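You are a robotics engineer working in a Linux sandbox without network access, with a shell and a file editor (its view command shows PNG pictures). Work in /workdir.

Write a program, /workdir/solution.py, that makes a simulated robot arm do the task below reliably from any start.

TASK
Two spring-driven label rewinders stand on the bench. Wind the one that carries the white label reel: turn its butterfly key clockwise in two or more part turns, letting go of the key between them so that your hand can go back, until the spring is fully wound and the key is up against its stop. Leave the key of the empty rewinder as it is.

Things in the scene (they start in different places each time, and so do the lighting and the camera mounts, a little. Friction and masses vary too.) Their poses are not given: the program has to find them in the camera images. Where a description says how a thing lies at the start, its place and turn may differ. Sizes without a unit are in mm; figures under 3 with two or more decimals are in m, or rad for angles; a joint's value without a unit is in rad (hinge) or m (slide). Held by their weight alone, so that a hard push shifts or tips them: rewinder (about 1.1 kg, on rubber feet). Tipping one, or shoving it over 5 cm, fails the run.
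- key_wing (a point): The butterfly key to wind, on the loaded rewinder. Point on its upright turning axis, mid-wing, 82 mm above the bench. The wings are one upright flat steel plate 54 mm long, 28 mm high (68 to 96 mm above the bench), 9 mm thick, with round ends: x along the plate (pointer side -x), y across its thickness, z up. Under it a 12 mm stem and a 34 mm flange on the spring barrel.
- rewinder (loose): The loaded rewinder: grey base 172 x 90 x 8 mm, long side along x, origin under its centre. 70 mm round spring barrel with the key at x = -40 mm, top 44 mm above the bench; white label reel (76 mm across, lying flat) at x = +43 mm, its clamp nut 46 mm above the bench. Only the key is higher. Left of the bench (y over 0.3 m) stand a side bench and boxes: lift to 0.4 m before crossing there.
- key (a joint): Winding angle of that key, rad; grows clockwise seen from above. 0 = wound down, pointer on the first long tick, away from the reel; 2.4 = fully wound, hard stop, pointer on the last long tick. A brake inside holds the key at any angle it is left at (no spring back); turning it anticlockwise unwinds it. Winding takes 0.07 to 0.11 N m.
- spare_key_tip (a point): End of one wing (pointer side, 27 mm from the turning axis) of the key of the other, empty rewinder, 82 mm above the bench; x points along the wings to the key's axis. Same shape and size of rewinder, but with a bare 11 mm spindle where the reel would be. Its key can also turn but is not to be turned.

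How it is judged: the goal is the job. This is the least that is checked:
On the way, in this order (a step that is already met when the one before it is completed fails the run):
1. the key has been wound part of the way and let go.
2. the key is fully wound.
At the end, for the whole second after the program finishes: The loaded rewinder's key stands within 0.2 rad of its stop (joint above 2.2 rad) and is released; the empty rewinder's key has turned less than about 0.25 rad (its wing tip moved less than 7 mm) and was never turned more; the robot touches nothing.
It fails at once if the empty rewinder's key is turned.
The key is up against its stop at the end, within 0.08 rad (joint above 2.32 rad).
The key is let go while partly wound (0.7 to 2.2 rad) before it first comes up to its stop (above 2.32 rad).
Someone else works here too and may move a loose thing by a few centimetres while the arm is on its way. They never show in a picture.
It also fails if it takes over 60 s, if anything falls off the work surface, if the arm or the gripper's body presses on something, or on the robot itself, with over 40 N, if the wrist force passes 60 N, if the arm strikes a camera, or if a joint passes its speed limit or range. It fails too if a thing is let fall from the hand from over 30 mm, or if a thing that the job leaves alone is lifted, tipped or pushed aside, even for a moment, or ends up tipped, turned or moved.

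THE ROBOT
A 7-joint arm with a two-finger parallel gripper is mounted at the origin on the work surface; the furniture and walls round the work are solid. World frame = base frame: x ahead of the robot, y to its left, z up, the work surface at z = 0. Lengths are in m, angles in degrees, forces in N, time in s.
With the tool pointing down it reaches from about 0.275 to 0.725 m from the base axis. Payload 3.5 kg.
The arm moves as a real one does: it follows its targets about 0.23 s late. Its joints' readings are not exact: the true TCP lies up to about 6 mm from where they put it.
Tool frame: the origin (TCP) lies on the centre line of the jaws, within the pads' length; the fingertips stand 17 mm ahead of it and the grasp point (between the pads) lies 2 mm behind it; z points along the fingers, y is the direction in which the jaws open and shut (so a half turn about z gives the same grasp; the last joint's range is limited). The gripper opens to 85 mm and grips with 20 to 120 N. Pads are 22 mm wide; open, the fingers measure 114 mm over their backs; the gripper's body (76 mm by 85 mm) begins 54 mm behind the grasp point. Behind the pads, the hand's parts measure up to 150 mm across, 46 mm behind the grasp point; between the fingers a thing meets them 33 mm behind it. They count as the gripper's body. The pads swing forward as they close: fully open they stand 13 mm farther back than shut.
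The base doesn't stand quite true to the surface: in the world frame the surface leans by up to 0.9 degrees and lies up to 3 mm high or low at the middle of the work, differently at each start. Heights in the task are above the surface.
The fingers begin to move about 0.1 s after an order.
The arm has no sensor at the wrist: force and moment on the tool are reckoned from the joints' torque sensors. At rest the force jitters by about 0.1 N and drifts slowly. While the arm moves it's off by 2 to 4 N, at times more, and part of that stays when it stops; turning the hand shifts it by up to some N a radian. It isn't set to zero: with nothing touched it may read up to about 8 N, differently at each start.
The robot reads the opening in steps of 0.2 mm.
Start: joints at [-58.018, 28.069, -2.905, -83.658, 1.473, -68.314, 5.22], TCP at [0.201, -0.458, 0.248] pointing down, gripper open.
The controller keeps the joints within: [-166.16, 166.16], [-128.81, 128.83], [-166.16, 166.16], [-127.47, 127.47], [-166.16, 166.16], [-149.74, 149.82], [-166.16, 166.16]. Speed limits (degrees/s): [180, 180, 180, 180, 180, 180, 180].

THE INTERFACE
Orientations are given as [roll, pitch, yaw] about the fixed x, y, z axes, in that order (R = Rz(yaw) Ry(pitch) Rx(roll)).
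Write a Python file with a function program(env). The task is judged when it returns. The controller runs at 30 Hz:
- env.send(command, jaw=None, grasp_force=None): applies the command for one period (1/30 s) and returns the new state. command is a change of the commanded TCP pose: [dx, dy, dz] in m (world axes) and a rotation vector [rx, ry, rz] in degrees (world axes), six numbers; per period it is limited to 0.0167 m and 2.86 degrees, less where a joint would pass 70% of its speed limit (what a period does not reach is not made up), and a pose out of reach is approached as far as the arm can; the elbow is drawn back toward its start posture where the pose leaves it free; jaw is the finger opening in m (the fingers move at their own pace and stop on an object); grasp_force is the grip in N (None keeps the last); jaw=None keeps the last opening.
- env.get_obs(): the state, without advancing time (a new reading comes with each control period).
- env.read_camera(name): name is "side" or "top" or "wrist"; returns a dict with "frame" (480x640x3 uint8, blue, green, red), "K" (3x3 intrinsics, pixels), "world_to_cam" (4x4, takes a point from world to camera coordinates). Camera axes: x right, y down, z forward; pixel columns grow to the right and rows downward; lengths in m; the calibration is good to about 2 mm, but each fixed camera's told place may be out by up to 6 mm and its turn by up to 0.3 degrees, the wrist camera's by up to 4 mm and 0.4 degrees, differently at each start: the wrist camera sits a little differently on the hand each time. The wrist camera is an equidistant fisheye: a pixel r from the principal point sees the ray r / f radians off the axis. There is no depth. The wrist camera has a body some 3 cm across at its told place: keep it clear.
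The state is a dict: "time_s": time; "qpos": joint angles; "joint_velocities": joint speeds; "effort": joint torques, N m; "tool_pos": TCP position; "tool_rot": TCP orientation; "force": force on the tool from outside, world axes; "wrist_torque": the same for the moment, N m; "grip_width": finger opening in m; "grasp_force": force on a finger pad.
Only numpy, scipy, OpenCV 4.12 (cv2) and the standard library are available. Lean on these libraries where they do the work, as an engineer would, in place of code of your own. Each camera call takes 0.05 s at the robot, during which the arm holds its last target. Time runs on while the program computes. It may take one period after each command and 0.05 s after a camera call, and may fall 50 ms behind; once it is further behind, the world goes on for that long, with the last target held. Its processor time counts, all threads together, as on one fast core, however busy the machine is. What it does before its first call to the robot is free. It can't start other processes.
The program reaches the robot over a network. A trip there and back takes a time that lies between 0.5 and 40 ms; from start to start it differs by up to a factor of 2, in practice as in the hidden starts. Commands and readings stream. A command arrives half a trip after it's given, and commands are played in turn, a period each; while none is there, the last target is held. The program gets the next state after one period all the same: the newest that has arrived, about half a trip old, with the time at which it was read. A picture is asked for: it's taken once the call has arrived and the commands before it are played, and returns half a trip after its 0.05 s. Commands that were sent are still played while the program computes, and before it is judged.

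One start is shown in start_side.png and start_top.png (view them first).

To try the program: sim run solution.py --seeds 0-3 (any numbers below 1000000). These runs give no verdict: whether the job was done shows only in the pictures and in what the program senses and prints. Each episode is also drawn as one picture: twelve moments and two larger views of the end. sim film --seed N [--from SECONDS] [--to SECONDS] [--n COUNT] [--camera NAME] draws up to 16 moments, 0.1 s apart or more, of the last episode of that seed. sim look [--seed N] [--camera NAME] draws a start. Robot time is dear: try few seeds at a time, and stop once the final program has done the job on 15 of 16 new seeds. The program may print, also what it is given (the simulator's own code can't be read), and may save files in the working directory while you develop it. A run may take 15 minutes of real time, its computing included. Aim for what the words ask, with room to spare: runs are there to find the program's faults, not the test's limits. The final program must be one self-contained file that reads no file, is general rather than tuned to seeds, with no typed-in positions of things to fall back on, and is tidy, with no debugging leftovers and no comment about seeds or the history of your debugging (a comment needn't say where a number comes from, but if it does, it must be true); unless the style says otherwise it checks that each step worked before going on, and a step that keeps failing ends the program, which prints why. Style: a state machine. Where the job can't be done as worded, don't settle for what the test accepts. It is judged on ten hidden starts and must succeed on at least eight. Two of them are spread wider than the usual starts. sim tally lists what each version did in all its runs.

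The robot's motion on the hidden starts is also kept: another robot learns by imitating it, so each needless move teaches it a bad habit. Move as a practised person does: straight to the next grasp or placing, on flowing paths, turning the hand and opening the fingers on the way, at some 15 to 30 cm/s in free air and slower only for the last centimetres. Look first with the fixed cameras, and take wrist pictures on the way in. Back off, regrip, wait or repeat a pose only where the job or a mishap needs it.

View /workdir/start_side.png

View /workdir/start_top.png

```bash
cd /workdir; ls -la; sim --help; sim run --help; sim look --help; nproc
```

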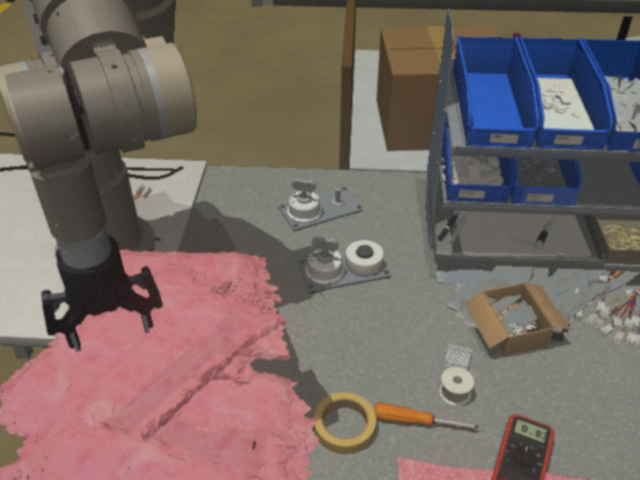

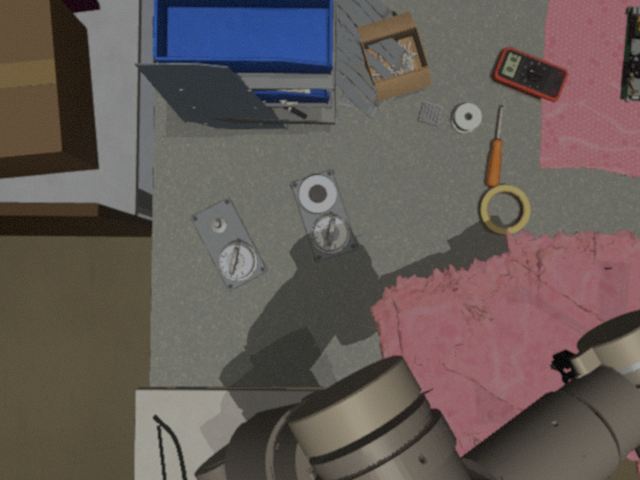

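```text
total 924
drwxr-xr-x  3 agent agent   4096 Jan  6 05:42 .
drwxr-xr-x 23 root  root    4096 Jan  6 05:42 ..
drwxr-xr-x  2 agent agent   4096 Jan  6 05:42 pics
-rw-r--r--  1 agent agent 455056 Jan  1  1970 start_side.png
-rw-r--r--  1 agent agent 471486 Jan  1  1970 start_top.png
usage: sim [-h] {run,look,film,tally} ...

positional arguments:
  {run,look,film,tally}

options:
  -h, --help            show this help message and exit
usage: sim run [-h] [--seeds SEEDS] [--film] program

positional arguments:
  program

options:
  -h, --help     show this help message and exit
  --seeds SEEDS
  --film
usage: sim look [-h] [--seed SEED] [--camera CAMERA]

options:
  -h, --help       show this help message and exit
  --seed SEED
  --camera CAMERA
4
```

```bash
cd /workdir; mkdir -p d; cat > grab.py <<'E'
import numpy as np, cv2, pickle, time, os
def program(env):
    o=env.get_obs(); out={'obs':o}
    for n in ('side','top','wrist'):
        out[n]=env.read_camera(n)
    k=len([f for f in os.listdir('d') if f.startswith('s_')])
    name='d/s_%s.pkl'%(abs(hash(out['top']['frame'].tobytes()))%10**8)
    pickle.dump(out,open(name,'wb')); print(name)
    np.set_printoptions(precision=4,suppress=True)
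    print(o)
    for n in ('side','top','wrist'): print(n,out[n]['K'],np.linalg.inv(out[n]['world_to_cam']), out[n].keys())
E
sim run grab.py --seeds 0-1; ls pics d; sim film --help; sim tally
```

```text
seed 0: ran (1.53 s)
  peaks (forces smoothed over 0.04 s; joint_speed as a share of its limit): {'wrist_N': 0.06, 'joint_speed': 0.0}
  printed:
    d/s_42144194.pkl
    {'time_s': 0.0, 'qpos': array([-58.0127,  28.0719,  -2.8043, -83.6632,   1.5308, -68.3138,
             5.2198]), 'joint_velocities': array([-0.0466, -0.0812, -0.0446,  0.0312,  0.0938,  0.241 ,  0.0387]), 'effort': array([ -2.5198, -77.8228,  -9.7586,  29.9641,  -3.5254,   0.7425,
             0.1525]), 'tool_pos': array([ 0.2018, -0.4575,  0.248 ]), 'tool_rot': array([-179.8987,    0.0236,  -66.273 ]), 'force': array([ 2.7012,  3.5752, -5.8853]), 'wrist_torque': array([ 0.5593, -0.1854,  0.1419]), 'grasp_force': 0.0, 'grip_width': 0.085324}
    side [[664.291    0.     315.4955]
     [  0.     664.291  238.4907]
     [  0.       0.       1.    ]] [[ 0.9994  0.0071 -0.035   0.4924]
     [ 0.0309 -0.6643  0.7468 -1.0198]
     [-0.018  -0.7474 -0.6641  0.9492]
     [ 0.      0.      0.      1.    ]] dict_keys(['frame', 'K', 'world_to_cam'])
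    top [[691.7399   0.     312.0971]
     [  0.     691.7399 246.8881]
     [  0.       0.       1.    ]] [[ 0.0027 -0.9987  0.0513  0.3995]
     [-1.     -0.0023  0.007  -0.0276]
     [-0.0069 -0.0514 -0.9987  1.3939]
     [ 0.      0.      0.      1.    ]] dict_keys(['frame', 'K', 'world_to_cam'])
    wrist [[371.6483   0.     316.2009]
     [  0.     371.6483 235.2851]
     [  0.       0.       1.    ]] [[-0.9153 -0.3845 -0.12    0.2272]
     [-0.4028  0.8726  0.2764 -0.5308]
     [-0.0016  0.3013 -0.9535  0.3734]
     [ 0.      0.      0.      1.    ]] dict_keys(['frame', 'K', 'world_to_cam'])
seed 1: ran (1.57 s)
  peaks (forces smoothed over 0.04 s; joint_speed as a share of its limit): {'wrist_N': 0.07, 'joint_speed': 0.0}
  printed:
    d/s_30224873.pkl
    {'time_s': 0.0, 'qpos': array([-58.023 ,  28.072 ,  -2.8113, -83.6633,   1.5295, -68.3132,
             5.2196]), 'joint_velocities': array([-0.0549, -0.0257,  0.2259,  0.1388,  0.0804,  0.1178,  0.0822]), 'effort': array([  1.3473, -75.7137,  -6.7425,  26.4797,  -1.5743,  -0.7504,
            -0.0356]), 'tool_pos': array([ 0.2016, -0.4576,  0.248 ]), 'tool_rot': array([-179.9031,    0.0227,  -66.2888]), 'force': array([ 0.0858, -4.5608, -1.5487]), 'wrist_torque': array([ 0.0128,  0.0032, -0.0384]), 'grasp_force': 0.0, 'grip_width': 0.085324}
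    side [[664.291    0.     315.4955]
     [  0.     664.291  238.4907]
     [  0.       0.       1.    ]] [[ 0.9982  0.0228 -0.0546  0.5219]
     [ 0.0552 -0.6919  0.7199 -1.006 ]
     [-0.0214 -0.7216 -0.6919  0.9779]
     [ 0.      0.      0.      1.    ]] dict_keys(['frame', 'K', 'world_to_cam'])
    top [[691.7399   0.     312.0971]
     [  0.     691.7399 246.8881]
     [  0.       0.       1.    ]] [[-0.0192 -0.9997  0.0146  0.4162]
     [-0.9998  0.0191 -0.0074 -0.0255]
     [ 0.0071 -0.0147 -0.9999  1.3871]
     [ 0.      0.      0.      1.    ]] dict_keys(['frame', 'K', 'world_to_cam'])
    wrist [[371.6483   0.     316.2009]
     [  0.     371.6483 235.2851]
     [  0.       0.       1.    ]] [[-0.9154 -0.3842 -0.12    0.227 ]
     [-0.4025  0.8727  0.2764 -0.5308]
     [-0.0015  0.3013 -0.9535  0.3734]
     [ 0.      0.      0.      1.    ]] dict_keys(['frame', 'K', 'world_to_cam'])
2 run
d:
s_30224873.pkl
s_42144194.pkl

pics:
usage: sim film [-h] [--seed SEED] [--from START] [--to STOP] [--n N]
                [--camera CAMERA]

options:
  -h, --help       show this help message and exit
  --seed SEED
  --from START
  --to STOP
  --n N
  --camera CAMERA
version 1, grab.py: 2 runs, on seeds 0-1; peak wrist force 0 N, highest fall 0 mm, largest shift of a thing to be left alone 0 mm
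The program as it stands hasn't run.
```

```bash
cd /workdir; for s in 2 3 4 5 6 7 8 9 10 11 12 13; do sim look --seed $s --camera top; done; sim look --seed 2 --camera wrist; ls pics
```

```text
picture: /workdir/pics/look_1.png
picture: /workdir/pics/look_2.png
picture: /workdir/pics/look_3.png
picture: /workdir/pics/look_4.png
picture: /workdir/pics/look_5.png
picture: /workdir/pics/look_6.png
picture: /workdir/pics/look_7.png
picture: /workdir/pics/look_8.png
picture: /workdir/pics/look_9.png
picture: /workdir/pics/look_10.png
picture: /workdir/pics/look_11.png
picture: /workdir/pics/look_12.png
picture: /workdir/pics/look_13.png
look_1.png
look_10.png
look_11.png
look_12.png
look_13.png
look_2.png
look_3.png
look_4.png
look_5.png
look_6.png
look_7.png
look_8.png
look_9.png
```

```bash
cd /workdir; python3 -c "
import cv2,numpy as np
im=[cv2.imread(f'pics/look_{i}.png') for i in range(1,13)]
print(im[0].shape)
cv2.imwrite('m.png',np.vstack([np.hstack([i[40:400,60:560] for i in im[r*4:r*4+4]]) for r in range(3)]))"
```

View /workdir/m.png

View /workdir/pics/look_13.png

```text
(480, 640, 3)
```

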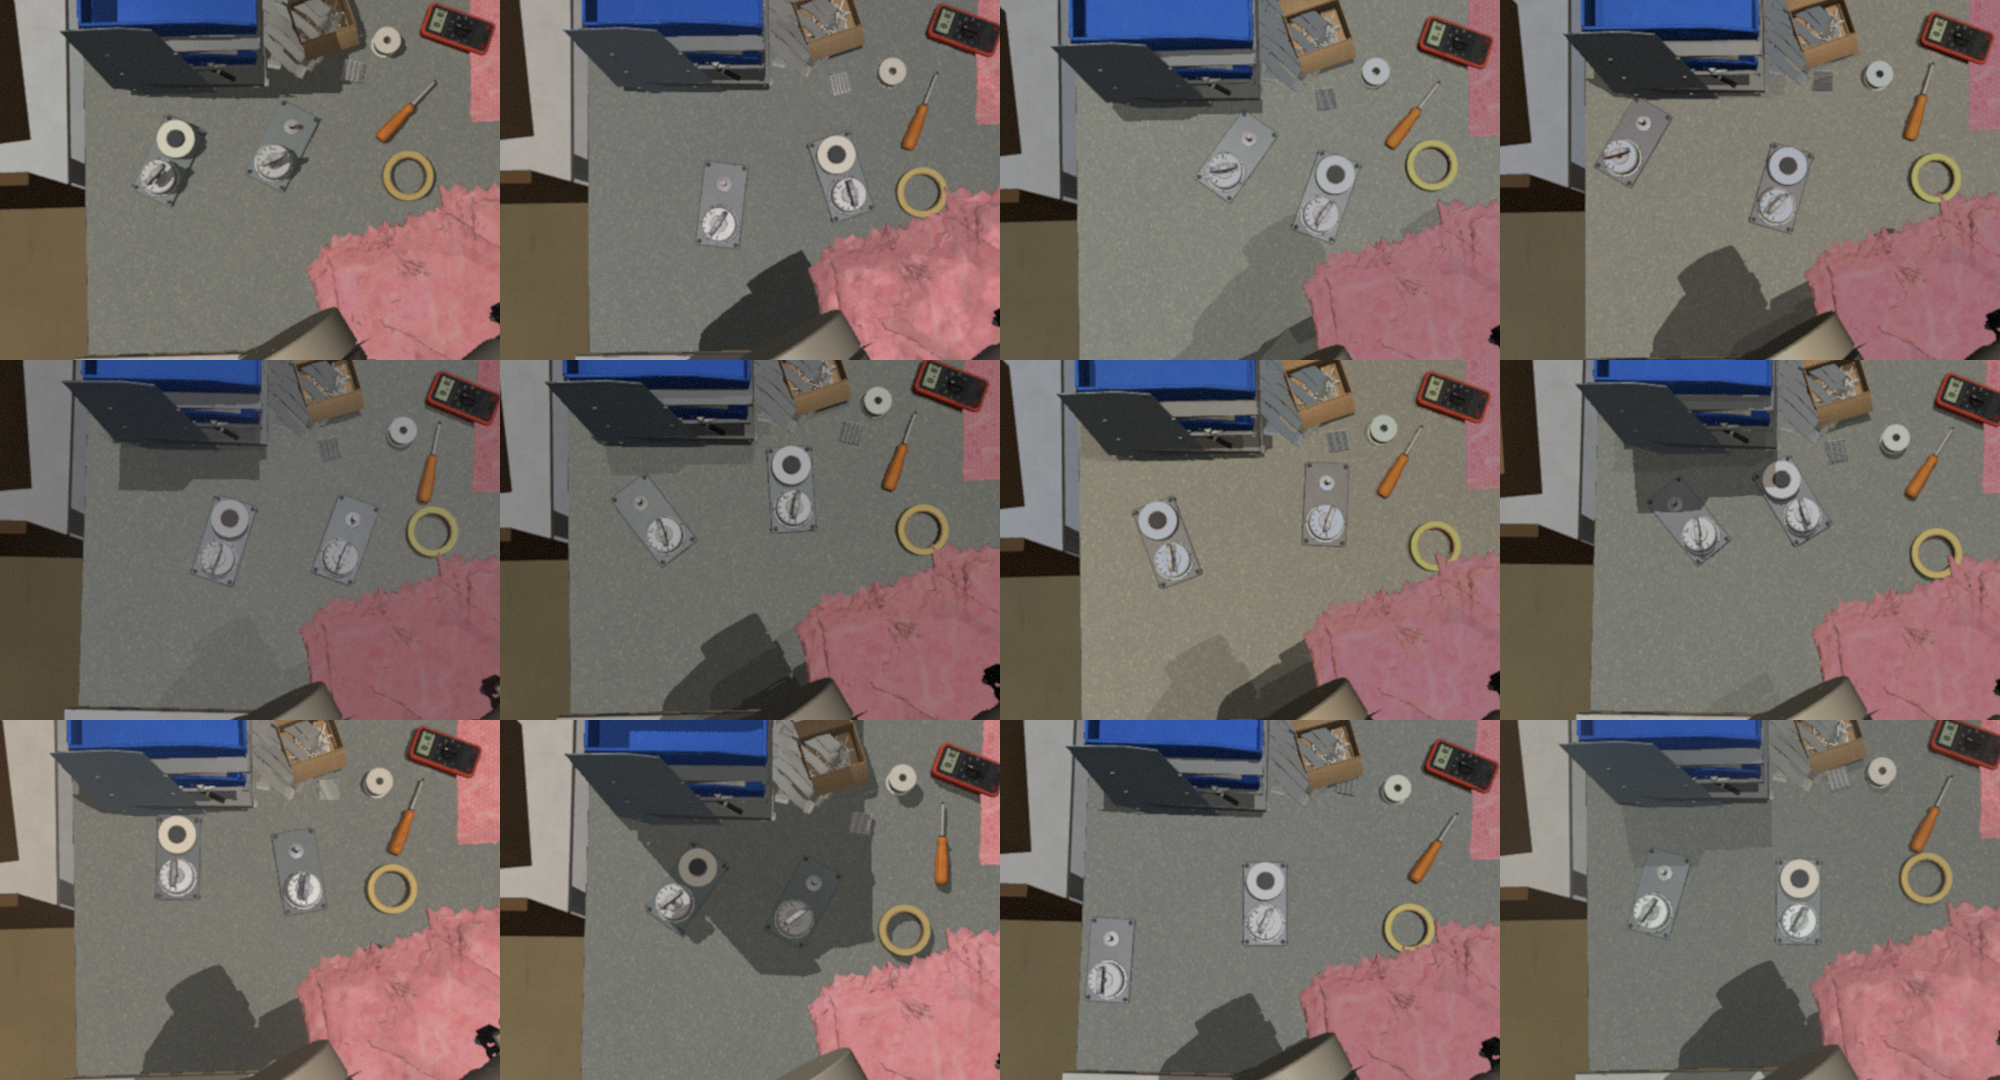

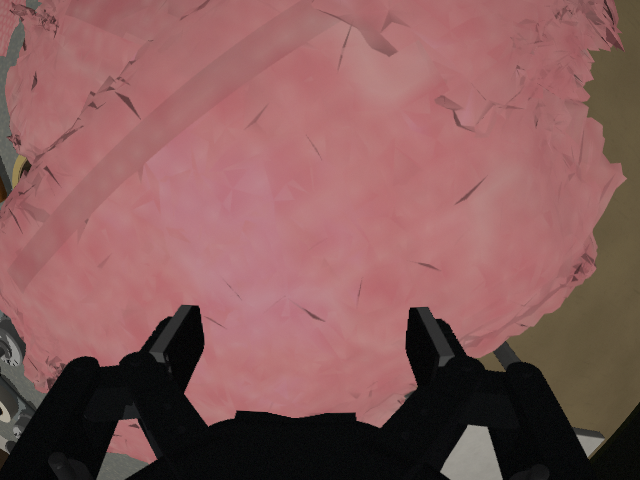

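```bash
cd /workdir; cat > v.py <<'E'
import pickle,cv2,numpy as np
a=pickle.load(open('d/s_42144194.pkl','rb'));b=pickle.load(open('d/s_30224873.pkl','rb'))
z=lambda im,s:cv2.resize(im,None,fx=s,fy=s,interpolation=cv2.INTER_CUBIC)
r1=np.hstack([z(a['top']['frame'][140:320,180:400],4),z(a['side']['frame'][150:330,240:460],4)])
g=lambda im:(255*(im/255.)**.5).astype('uint8')
r2=np.hstack([z(g(x['wrist']['frame'][280:440,100:540]),2) for x in (a,b)])
cv2.imwrite('m.png',np.vstack([r1,r2]))
E
python3 v.py
```

View /workdir/m.png

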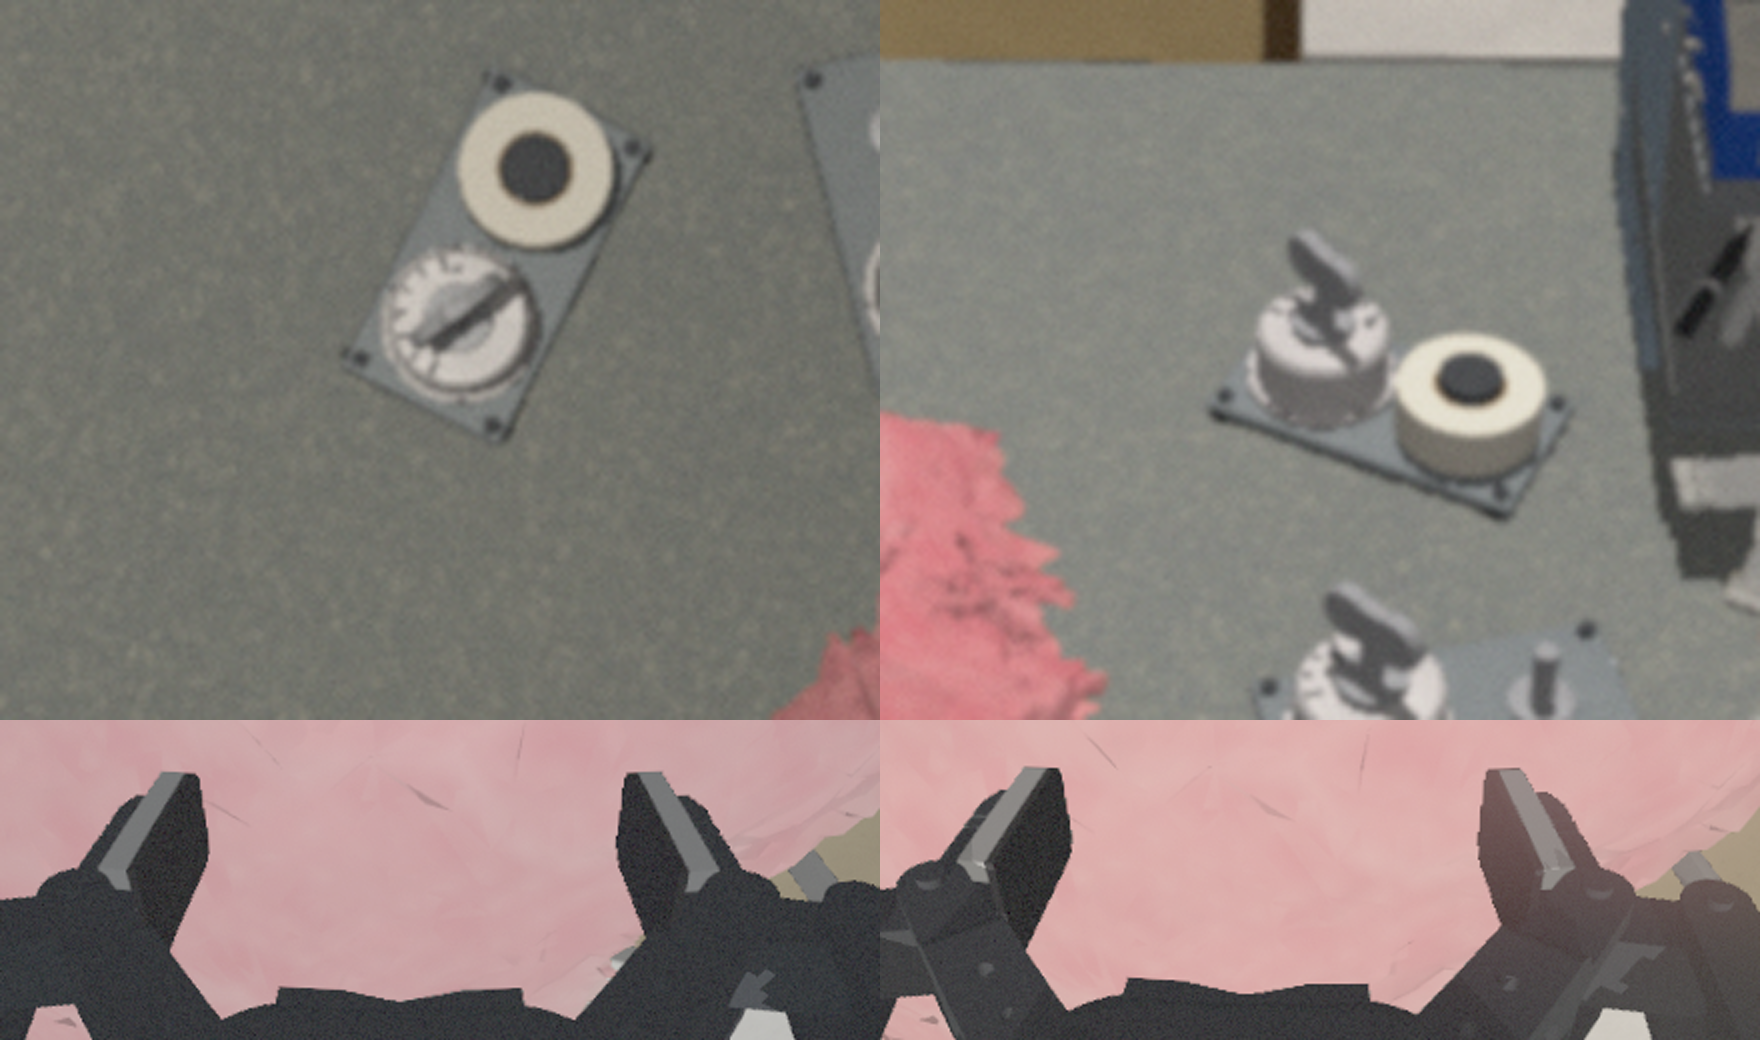

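```bash
cd /workdir; cat > vis.py <<'E'
import numpy as np, cv2
from scipy.spatial.transform import Rotation as Rot
def project(cam, pts, fish):
    p = pts @ cam['world_to_cam'][:3,:3].T + cam['world_to_cam'][:3,3]
    if fish:
        r = np.hypot(p[...,0],p[...,1])+1e-12
        s = np.arctan2(r,p[...,2])/r
    else: s=1/p[...,2]
    K=cam['K']
    return np.stack([K[0,0]*s*p[...,0]+K[0,2],K[1,1]*s*p[...,1]+K[1,2]],-1)
def ring(r,cell):
    n=int(r/cell)+3
    i,j=np.mgrid[-n:n+1,-n:n+1].astype(np.float32); d=np.hypot(i,j)+1e-6
    w=np.exp(-.5*(d-r/cell)**2); w/=w.sum()
    return -w*i/d,-w*j/d
def find(cam,fish,lo,hi,cell=0.002):
    xs=np.arange(lo[0],hi[0],cell);ys=np.arange(lo[1],hi[1],cell)
    P=np.stack(np.meshgrid(xs,ys,[0.042],indexing='ij'),-1)[:,:,0]
    uv=project(cam,P,fish).astype(np.float32)
    g=np.log(cv2.cvtColor(cam['frame'],cv2.COLOR_BGR2GRAY).astype(np.float32)+8)
    o=cv2.GaussianBlur(cv2.remap(g,uv,None,cv2.INTER_LINEAR,borderMode=cv2.BORDER_REPLICATE),(0,0),.8)
    gx=cv2.Sobel(o,-1,0,1)/8;gy=cv2.Sobel(o,-1,1,0)/8
    m=np.hypot(gx,gy)+.03;gx/=m;gy/=m
    def sc(r):
        a,b=ring(r,cell);return cv2.filter2D(gx,-1,a)+cv2.filter2D(gy,-1,b)
    reel=np.minimum(sc(.038),-sc(.0175))
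    i,j=np.unravel_index(reel.argmax(),reel.shape)
    c=P[i,j,:2]
    bar=sc(.035)
    d=np.linalg.norm(P[...,:2]-c,axis=-1)
    b=np.where(abs(d-.083)<.005,bar,-1); k,l=np.unravel_index(b.argmax(),b.shape)
    return c,P[k,l,:2],reel.max(),np.where(d>.02,reel,-1).max(),b.max(),np.where(np.linalg.norm(P[...,:2]-P[k,l,:2],axis=-1)>.015,b,-1).max()
if __name__=='__main__':
    import pickle,time
    a=pickle.load(open('d/s_42144194.pkl','rb'))['top']
    for i in range(1,13):
        a['frame']=cv2.imread(f'pics/look_{i}.png');t=time.time()
        c,k,*s=find(a,0,(.2,-.35),(.8,.4));print(c,k,np.degrees(np.arctan2(*(c-k)[::-1])).round(),np.round(s,2),time.time()-t)
E
python3 vis.py
cat > probe.py <<'E'
import numpy as np, cv2, pickle
E
sed '/^if __name__/,$d' vis.py >> probe.py
cat >> probe.py <<'E'
def program(env):
    o=env.get_obs(); rec=[]; log=[]
    top=env.read_camera('top'); side=env.read_camera('side'); w0=env.read_camera('wrist')
    c,k,*s=find(top,0,(.2,-.35),(.8,.4)); yaw=np.degrees(np.arctan2(*(c-k)[::-1])); print(c,k,yaw,s)
    st={'p':o['tool_pos'].copy(),'R':Rot.from_euler('xyz',o['tool_rot'],degrees=True)}
    def go(p,y,T,jaw=None,hold=15):
        R1=Rot.from_euler('xyz',[180,0,y],degrees=True); dv=(R1*st['R'].inv()).as_rotvec(degrees=True); dp=np.array(p)-st['p']
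        n=int(T*30); u=np.linspace(0,1,n+1); u=3*u*u-2*u**3
        for d in list(np.diff(u))+[0]*hold:
            o=env.send(list(dp*d)+list(dv*d),jaw=jaw); st['p']=st['p']+dp*d; log.append((o,st['p']))
        st['R']=R1
        if hold:
            rec.append((env.read_camera('wrist'),env.get_obs())); print(st['p'],o['tool_pos'],o['tool_rot'],o['qpos'],o['force'],o['wrist_torque'])
    np.set_printoptions(precision=4,suppress=True,linewidth=200)
    go([k[0],k[1],.24],yaw,2.8)
    go([k[0],k[1],.17],yaw,.7)
    go([k[0],k[1],.125],yaw,.6)
    for y in (-45,-90,0,90): go([k[0],k[1],.125],yaw+y,1.7)
    go([k[0],k[1],.125],yaw,1.7,jaw=.05)
    go([k[0],k[1],.125],yaw,.2,jaw=.009)
    pickle.dump(dict(top=top,side=side,w0=w0,rec=rec,log=log),open('d/p_%d.pkl'%(k[0]*1e3+k[1]*1e5),'wb'))
E
sim run probe.py --seeds 0-1; ls d
```

```text
[0.604 0.134] [0.53 0.17] -26.0 [0.8  0.39 0.53 0.3 ] 0.05672764778137207
[ 0.574 -0.184] [ 0.494 -0.212] 19.0 [0.76 0.3  0.46 0.23] 0.055071353912353516
[ 0.534 -0.182] [ 0.458 -0.158] -18.0 [0.67 0.35 0.38 0.26] 0.05700230598449707
[ 0.552 -0.088] [ 0.474 -0.07 ] -13.0 [0.68 0.28 0.48 0.16] 0.05744338035583496
[0.566 0.026] [0.49  0.054] -20.0 [0.65 0.21 0.43 0.22] 0.058326005935668945
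[ 0.672 -0.094] [ 0.59  -0.102] 6.0 [0.76 0.3  0.52 0.26] 0.05646085739135742
[0.562 0.17 ] [0.486 0.142] 20.0 [0.69 0.26 0.53 0.23] 0.057654380798339844
[ 0.642 -0.074] [ 0.576 -0.118] 34.0 [0.77 0.25 0.56 0.25] 0.05791282653808594
[0.654 0.13 ] [0.574 0.132] -1.0 [0.79 0.48 0.51 0.26] 0.0563817024230957
[0.586 0.09 ] [0.52 0.14] -37.0 [0.78 0.3  0.65 0.28] 0.05815529823303223
[ 0.562 -0.044] [ 0.482 -0.046] 1.0 [0.7  0.25 0.48 0.18] 0.04857468605041504
[ 0.566 -0.112] [ 0.482 -0.112] 0.0 [0.77 0.41 0.62 0.18] 0.04542851448059082
seed 0: ran (19.56 s)
  peaks (forces smoothed over 0.04 s; joint_speed as a share of its limit): {'wrist_N': 0.88, 'joint_speed': 0.39}
  printed:
    [ 0.598 -0.02 ] [0.526 0.02 ] -29.054604099077146 [np.float32(0.78280133), np.float32(0.44768035), np.float32(0.5696295), np.float32(0.21046366)]
    [0.526 0.02  0.24 ] [0.5247 0.0189 0.2404] [179.8648  -0.0533 -29.16  ] [  2.9097  28.1162   8.2432 -83.6524  -4.3109 -68.5779  40.9319] [-3.9148  2.7983 -6.1278] [0.2853 0.8926 0.2298]
    [0.526 0.02  0.17 ] [0.5245 0.0195 0.1707] [179.8825   0.0016 -29.1206] [  5.9162  33.7277   3.7253 -87.86    -2.5304 -58.5671  39.4597] [-3.557   2.9756 -5.5644] [0.3267 0.7829 0.2231]
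    [0.526 0.02  0.125] [0.5245 0.0195 0.1256] [179.8863  -0.0029 -29.1224] [  7.4365  37.9938   1.3784 -89.6233  -1.1857 -52.464   38.3692] [-2.6125  3.2732 -5.9929] [0.3466 0.6412 0.1905]
    [0.526 0.02  0.125] [0.525  0.0201 0.1249] [179.8607  -0.     -74.0727] [ 12.8746  41.5075  -7.5257 -85.2914   6.153  -53.7431  77.6377] [ 3.9988  4.2656 -6.118 ] [ 0.7168 -0.4154  0.1907]
    [0.526 0.02  0.125] [0.5247 0.0198 0.125 ] [ 179.8513   -0.0521 -119.0737] [ 14.9395  43.0832 -11.3517 -83.572    9.5674 -54.4422 120.0535] [ 7.9108 -0.3058 -5.9459] [ 0.1563 -1.16    0.2677]
    [0.526 0.02  0.125] [0.5251 0.0191 0.126 ] [179.9328  -0.1208 -29.2276] [  3.494   36.0472   7.2807 -92.404   -5.6044 -51.8501  42.0845] [-1.9635  4.2688 -6.4815] [0.5253 0.5483 0.2079]
    [0.526 0.02  0.125] [0.5248 0.0195 0.1254] [179.9027  -0.0104  60.7693] [ -2.1671  33.8335  15.4052 -96.281  -10.9973 -51.2852 -43.1262] [-6.7641 -7.9552 -6.5709] [-1.5678  0.9241  0.5018]
    [0.526 0.02  0.125] [0.5252 0.0202 0.1248] [179.8939   0.0059 -29.0172] [ 13.4229  41.8452  -8.397  -84.9618   6.8351 -53.7625  32.1056] [-2.7074  2.0705 -6.2102] [0.1598 0.6782 0.1708]
    [0.526 0.02  0.125] [0.5248 0.0195 0.1253] [179.9     -0.0183 -29.1305] [ 12.5682  41.1689  -6.996  -85.7061   5.6096 -53.5134  33.0753] [-3.5936  1.9746 -7.5029] [0.0832 0.8504 0.1918]
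seed 1: ran (19.72 s)
  peaks (forces smoothed over 0.04 s; joint_speed as a share of its limit): {'wrist_N': 0.86, 'joint_speed': 0.39}
  printed:
    [ 0.528 -0.096] [ 0.466 -0.154] 43.09084756700365 [np.float32(0.8095882), np.float32(0.43145186), np.float32(0.6446951), np.float32(0.23441468)]
    [ 0.466 -0.154  0.24 ] [ 0.4648 -0.1548  0.2403] [179.883    0.0072  42.9929] [-19.7757  22.6903  11.2    -92.2917  -4.8118 -65.3956 -50.4149] [ 0.0428  5.4445 -1.535 ] [0.0949 0.1109 0.398 ]
    [ 0.466 -0.154  0.17 ] [ 0.4638 -0.1541  0.1703] [-179.9974    0.049    43.0442] [-14.8853  29.3056   4.4946 -95.8061  -2.7296 -55.0251 -52.4411] [ 0.2415  5.1233 -0.524 ] [0.1348 0.0323 0.3726]
    [ 0.466 -0.154  0.125] [ 0.4639 -0.1541  0.1253] [179.9871   0.0382  43.0396] [-12.4268  34.2742   0.96   -97.0851  -0.7715 -48.6586 -54.163 ] [-0.8543  4.5825 -0.1067] [0.1241 0.0314 0.3583]
    [ 0.466 -0.154  0.125] [ 0.4656 -0.1541  0.1248] [179.9149  -0.0017  -1.9138] [ -5.5813  38.4826  -9.5089 -92.0332   7.5921 -50.1    -16.0221] [3.4645 1.0245 0.0451] [ 0.0246 -0.1003  0.1714]
    [ 0.466 -0.154  0.125] [ 0.4651 -0.1541  0.125 ] [179.8771   0.0297 -46.9005] [ -2.9446  40.4775 -14.0425 -89.9626  11.5672 -51.0852  25.8434] [ 2.9394 -2.6402 -1.4966] [ 0.0503 -0.0279  0.1307]
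    [ 0.466 -0.154  0.125] [ 0.4651 -0.155   0.1259] [179.7958  -0.0537  42.9179] [-15.2432  32.9098   4.9533 -98.8762  -3.7122 -48.1745 -51.5311] [-0.4321  5.8764 -0.6075] [0.1321 0.0539 0.4697]
    [ 0.466 -0.154  0.125] [ 0.465  -0.1545  0.1254] [179.9035  -0.0112 132.912 ] [ -21.2499   30.6678   13.2094 -102.458    -8.9327  -47.8421 -136.7309] [-7.7403  3.0308 -1.5345] [-0.0299  0.1314  0.4667]
    [ 0.466 -0.154  0.125] [ 0.4655 -0.154   0.1249] [179.9384  -0.0026  43.1528] [ -4.5749  39.1942 -11.2404 -91.2914   9.1626 -50.3655 -62.3512] [ 0.382   5.34   -1.4593] [0.0898 0.0907 0.3847]
    [ 0.466 -0.154  0.125] [ 0.465  -0.1544  0.1253] [179.9056  -0.0197  43.0303] [ -5.4722  38.4756  -9.8169 -92.0437   7.9042 -50.0712 -61.2992] [ 0.2724  6.0363 -1.3429] [0.117  0.0865 0.4615]
seed 0 drawn, picture: /workdir/pics/film_4_0.png
seed 1 drawn, picture: /workdir/pics/film_4_1.png
2 run
p_-14933.pkl
p_2526.pkl
s_30224873.pkl
s_42144194.pkl
```

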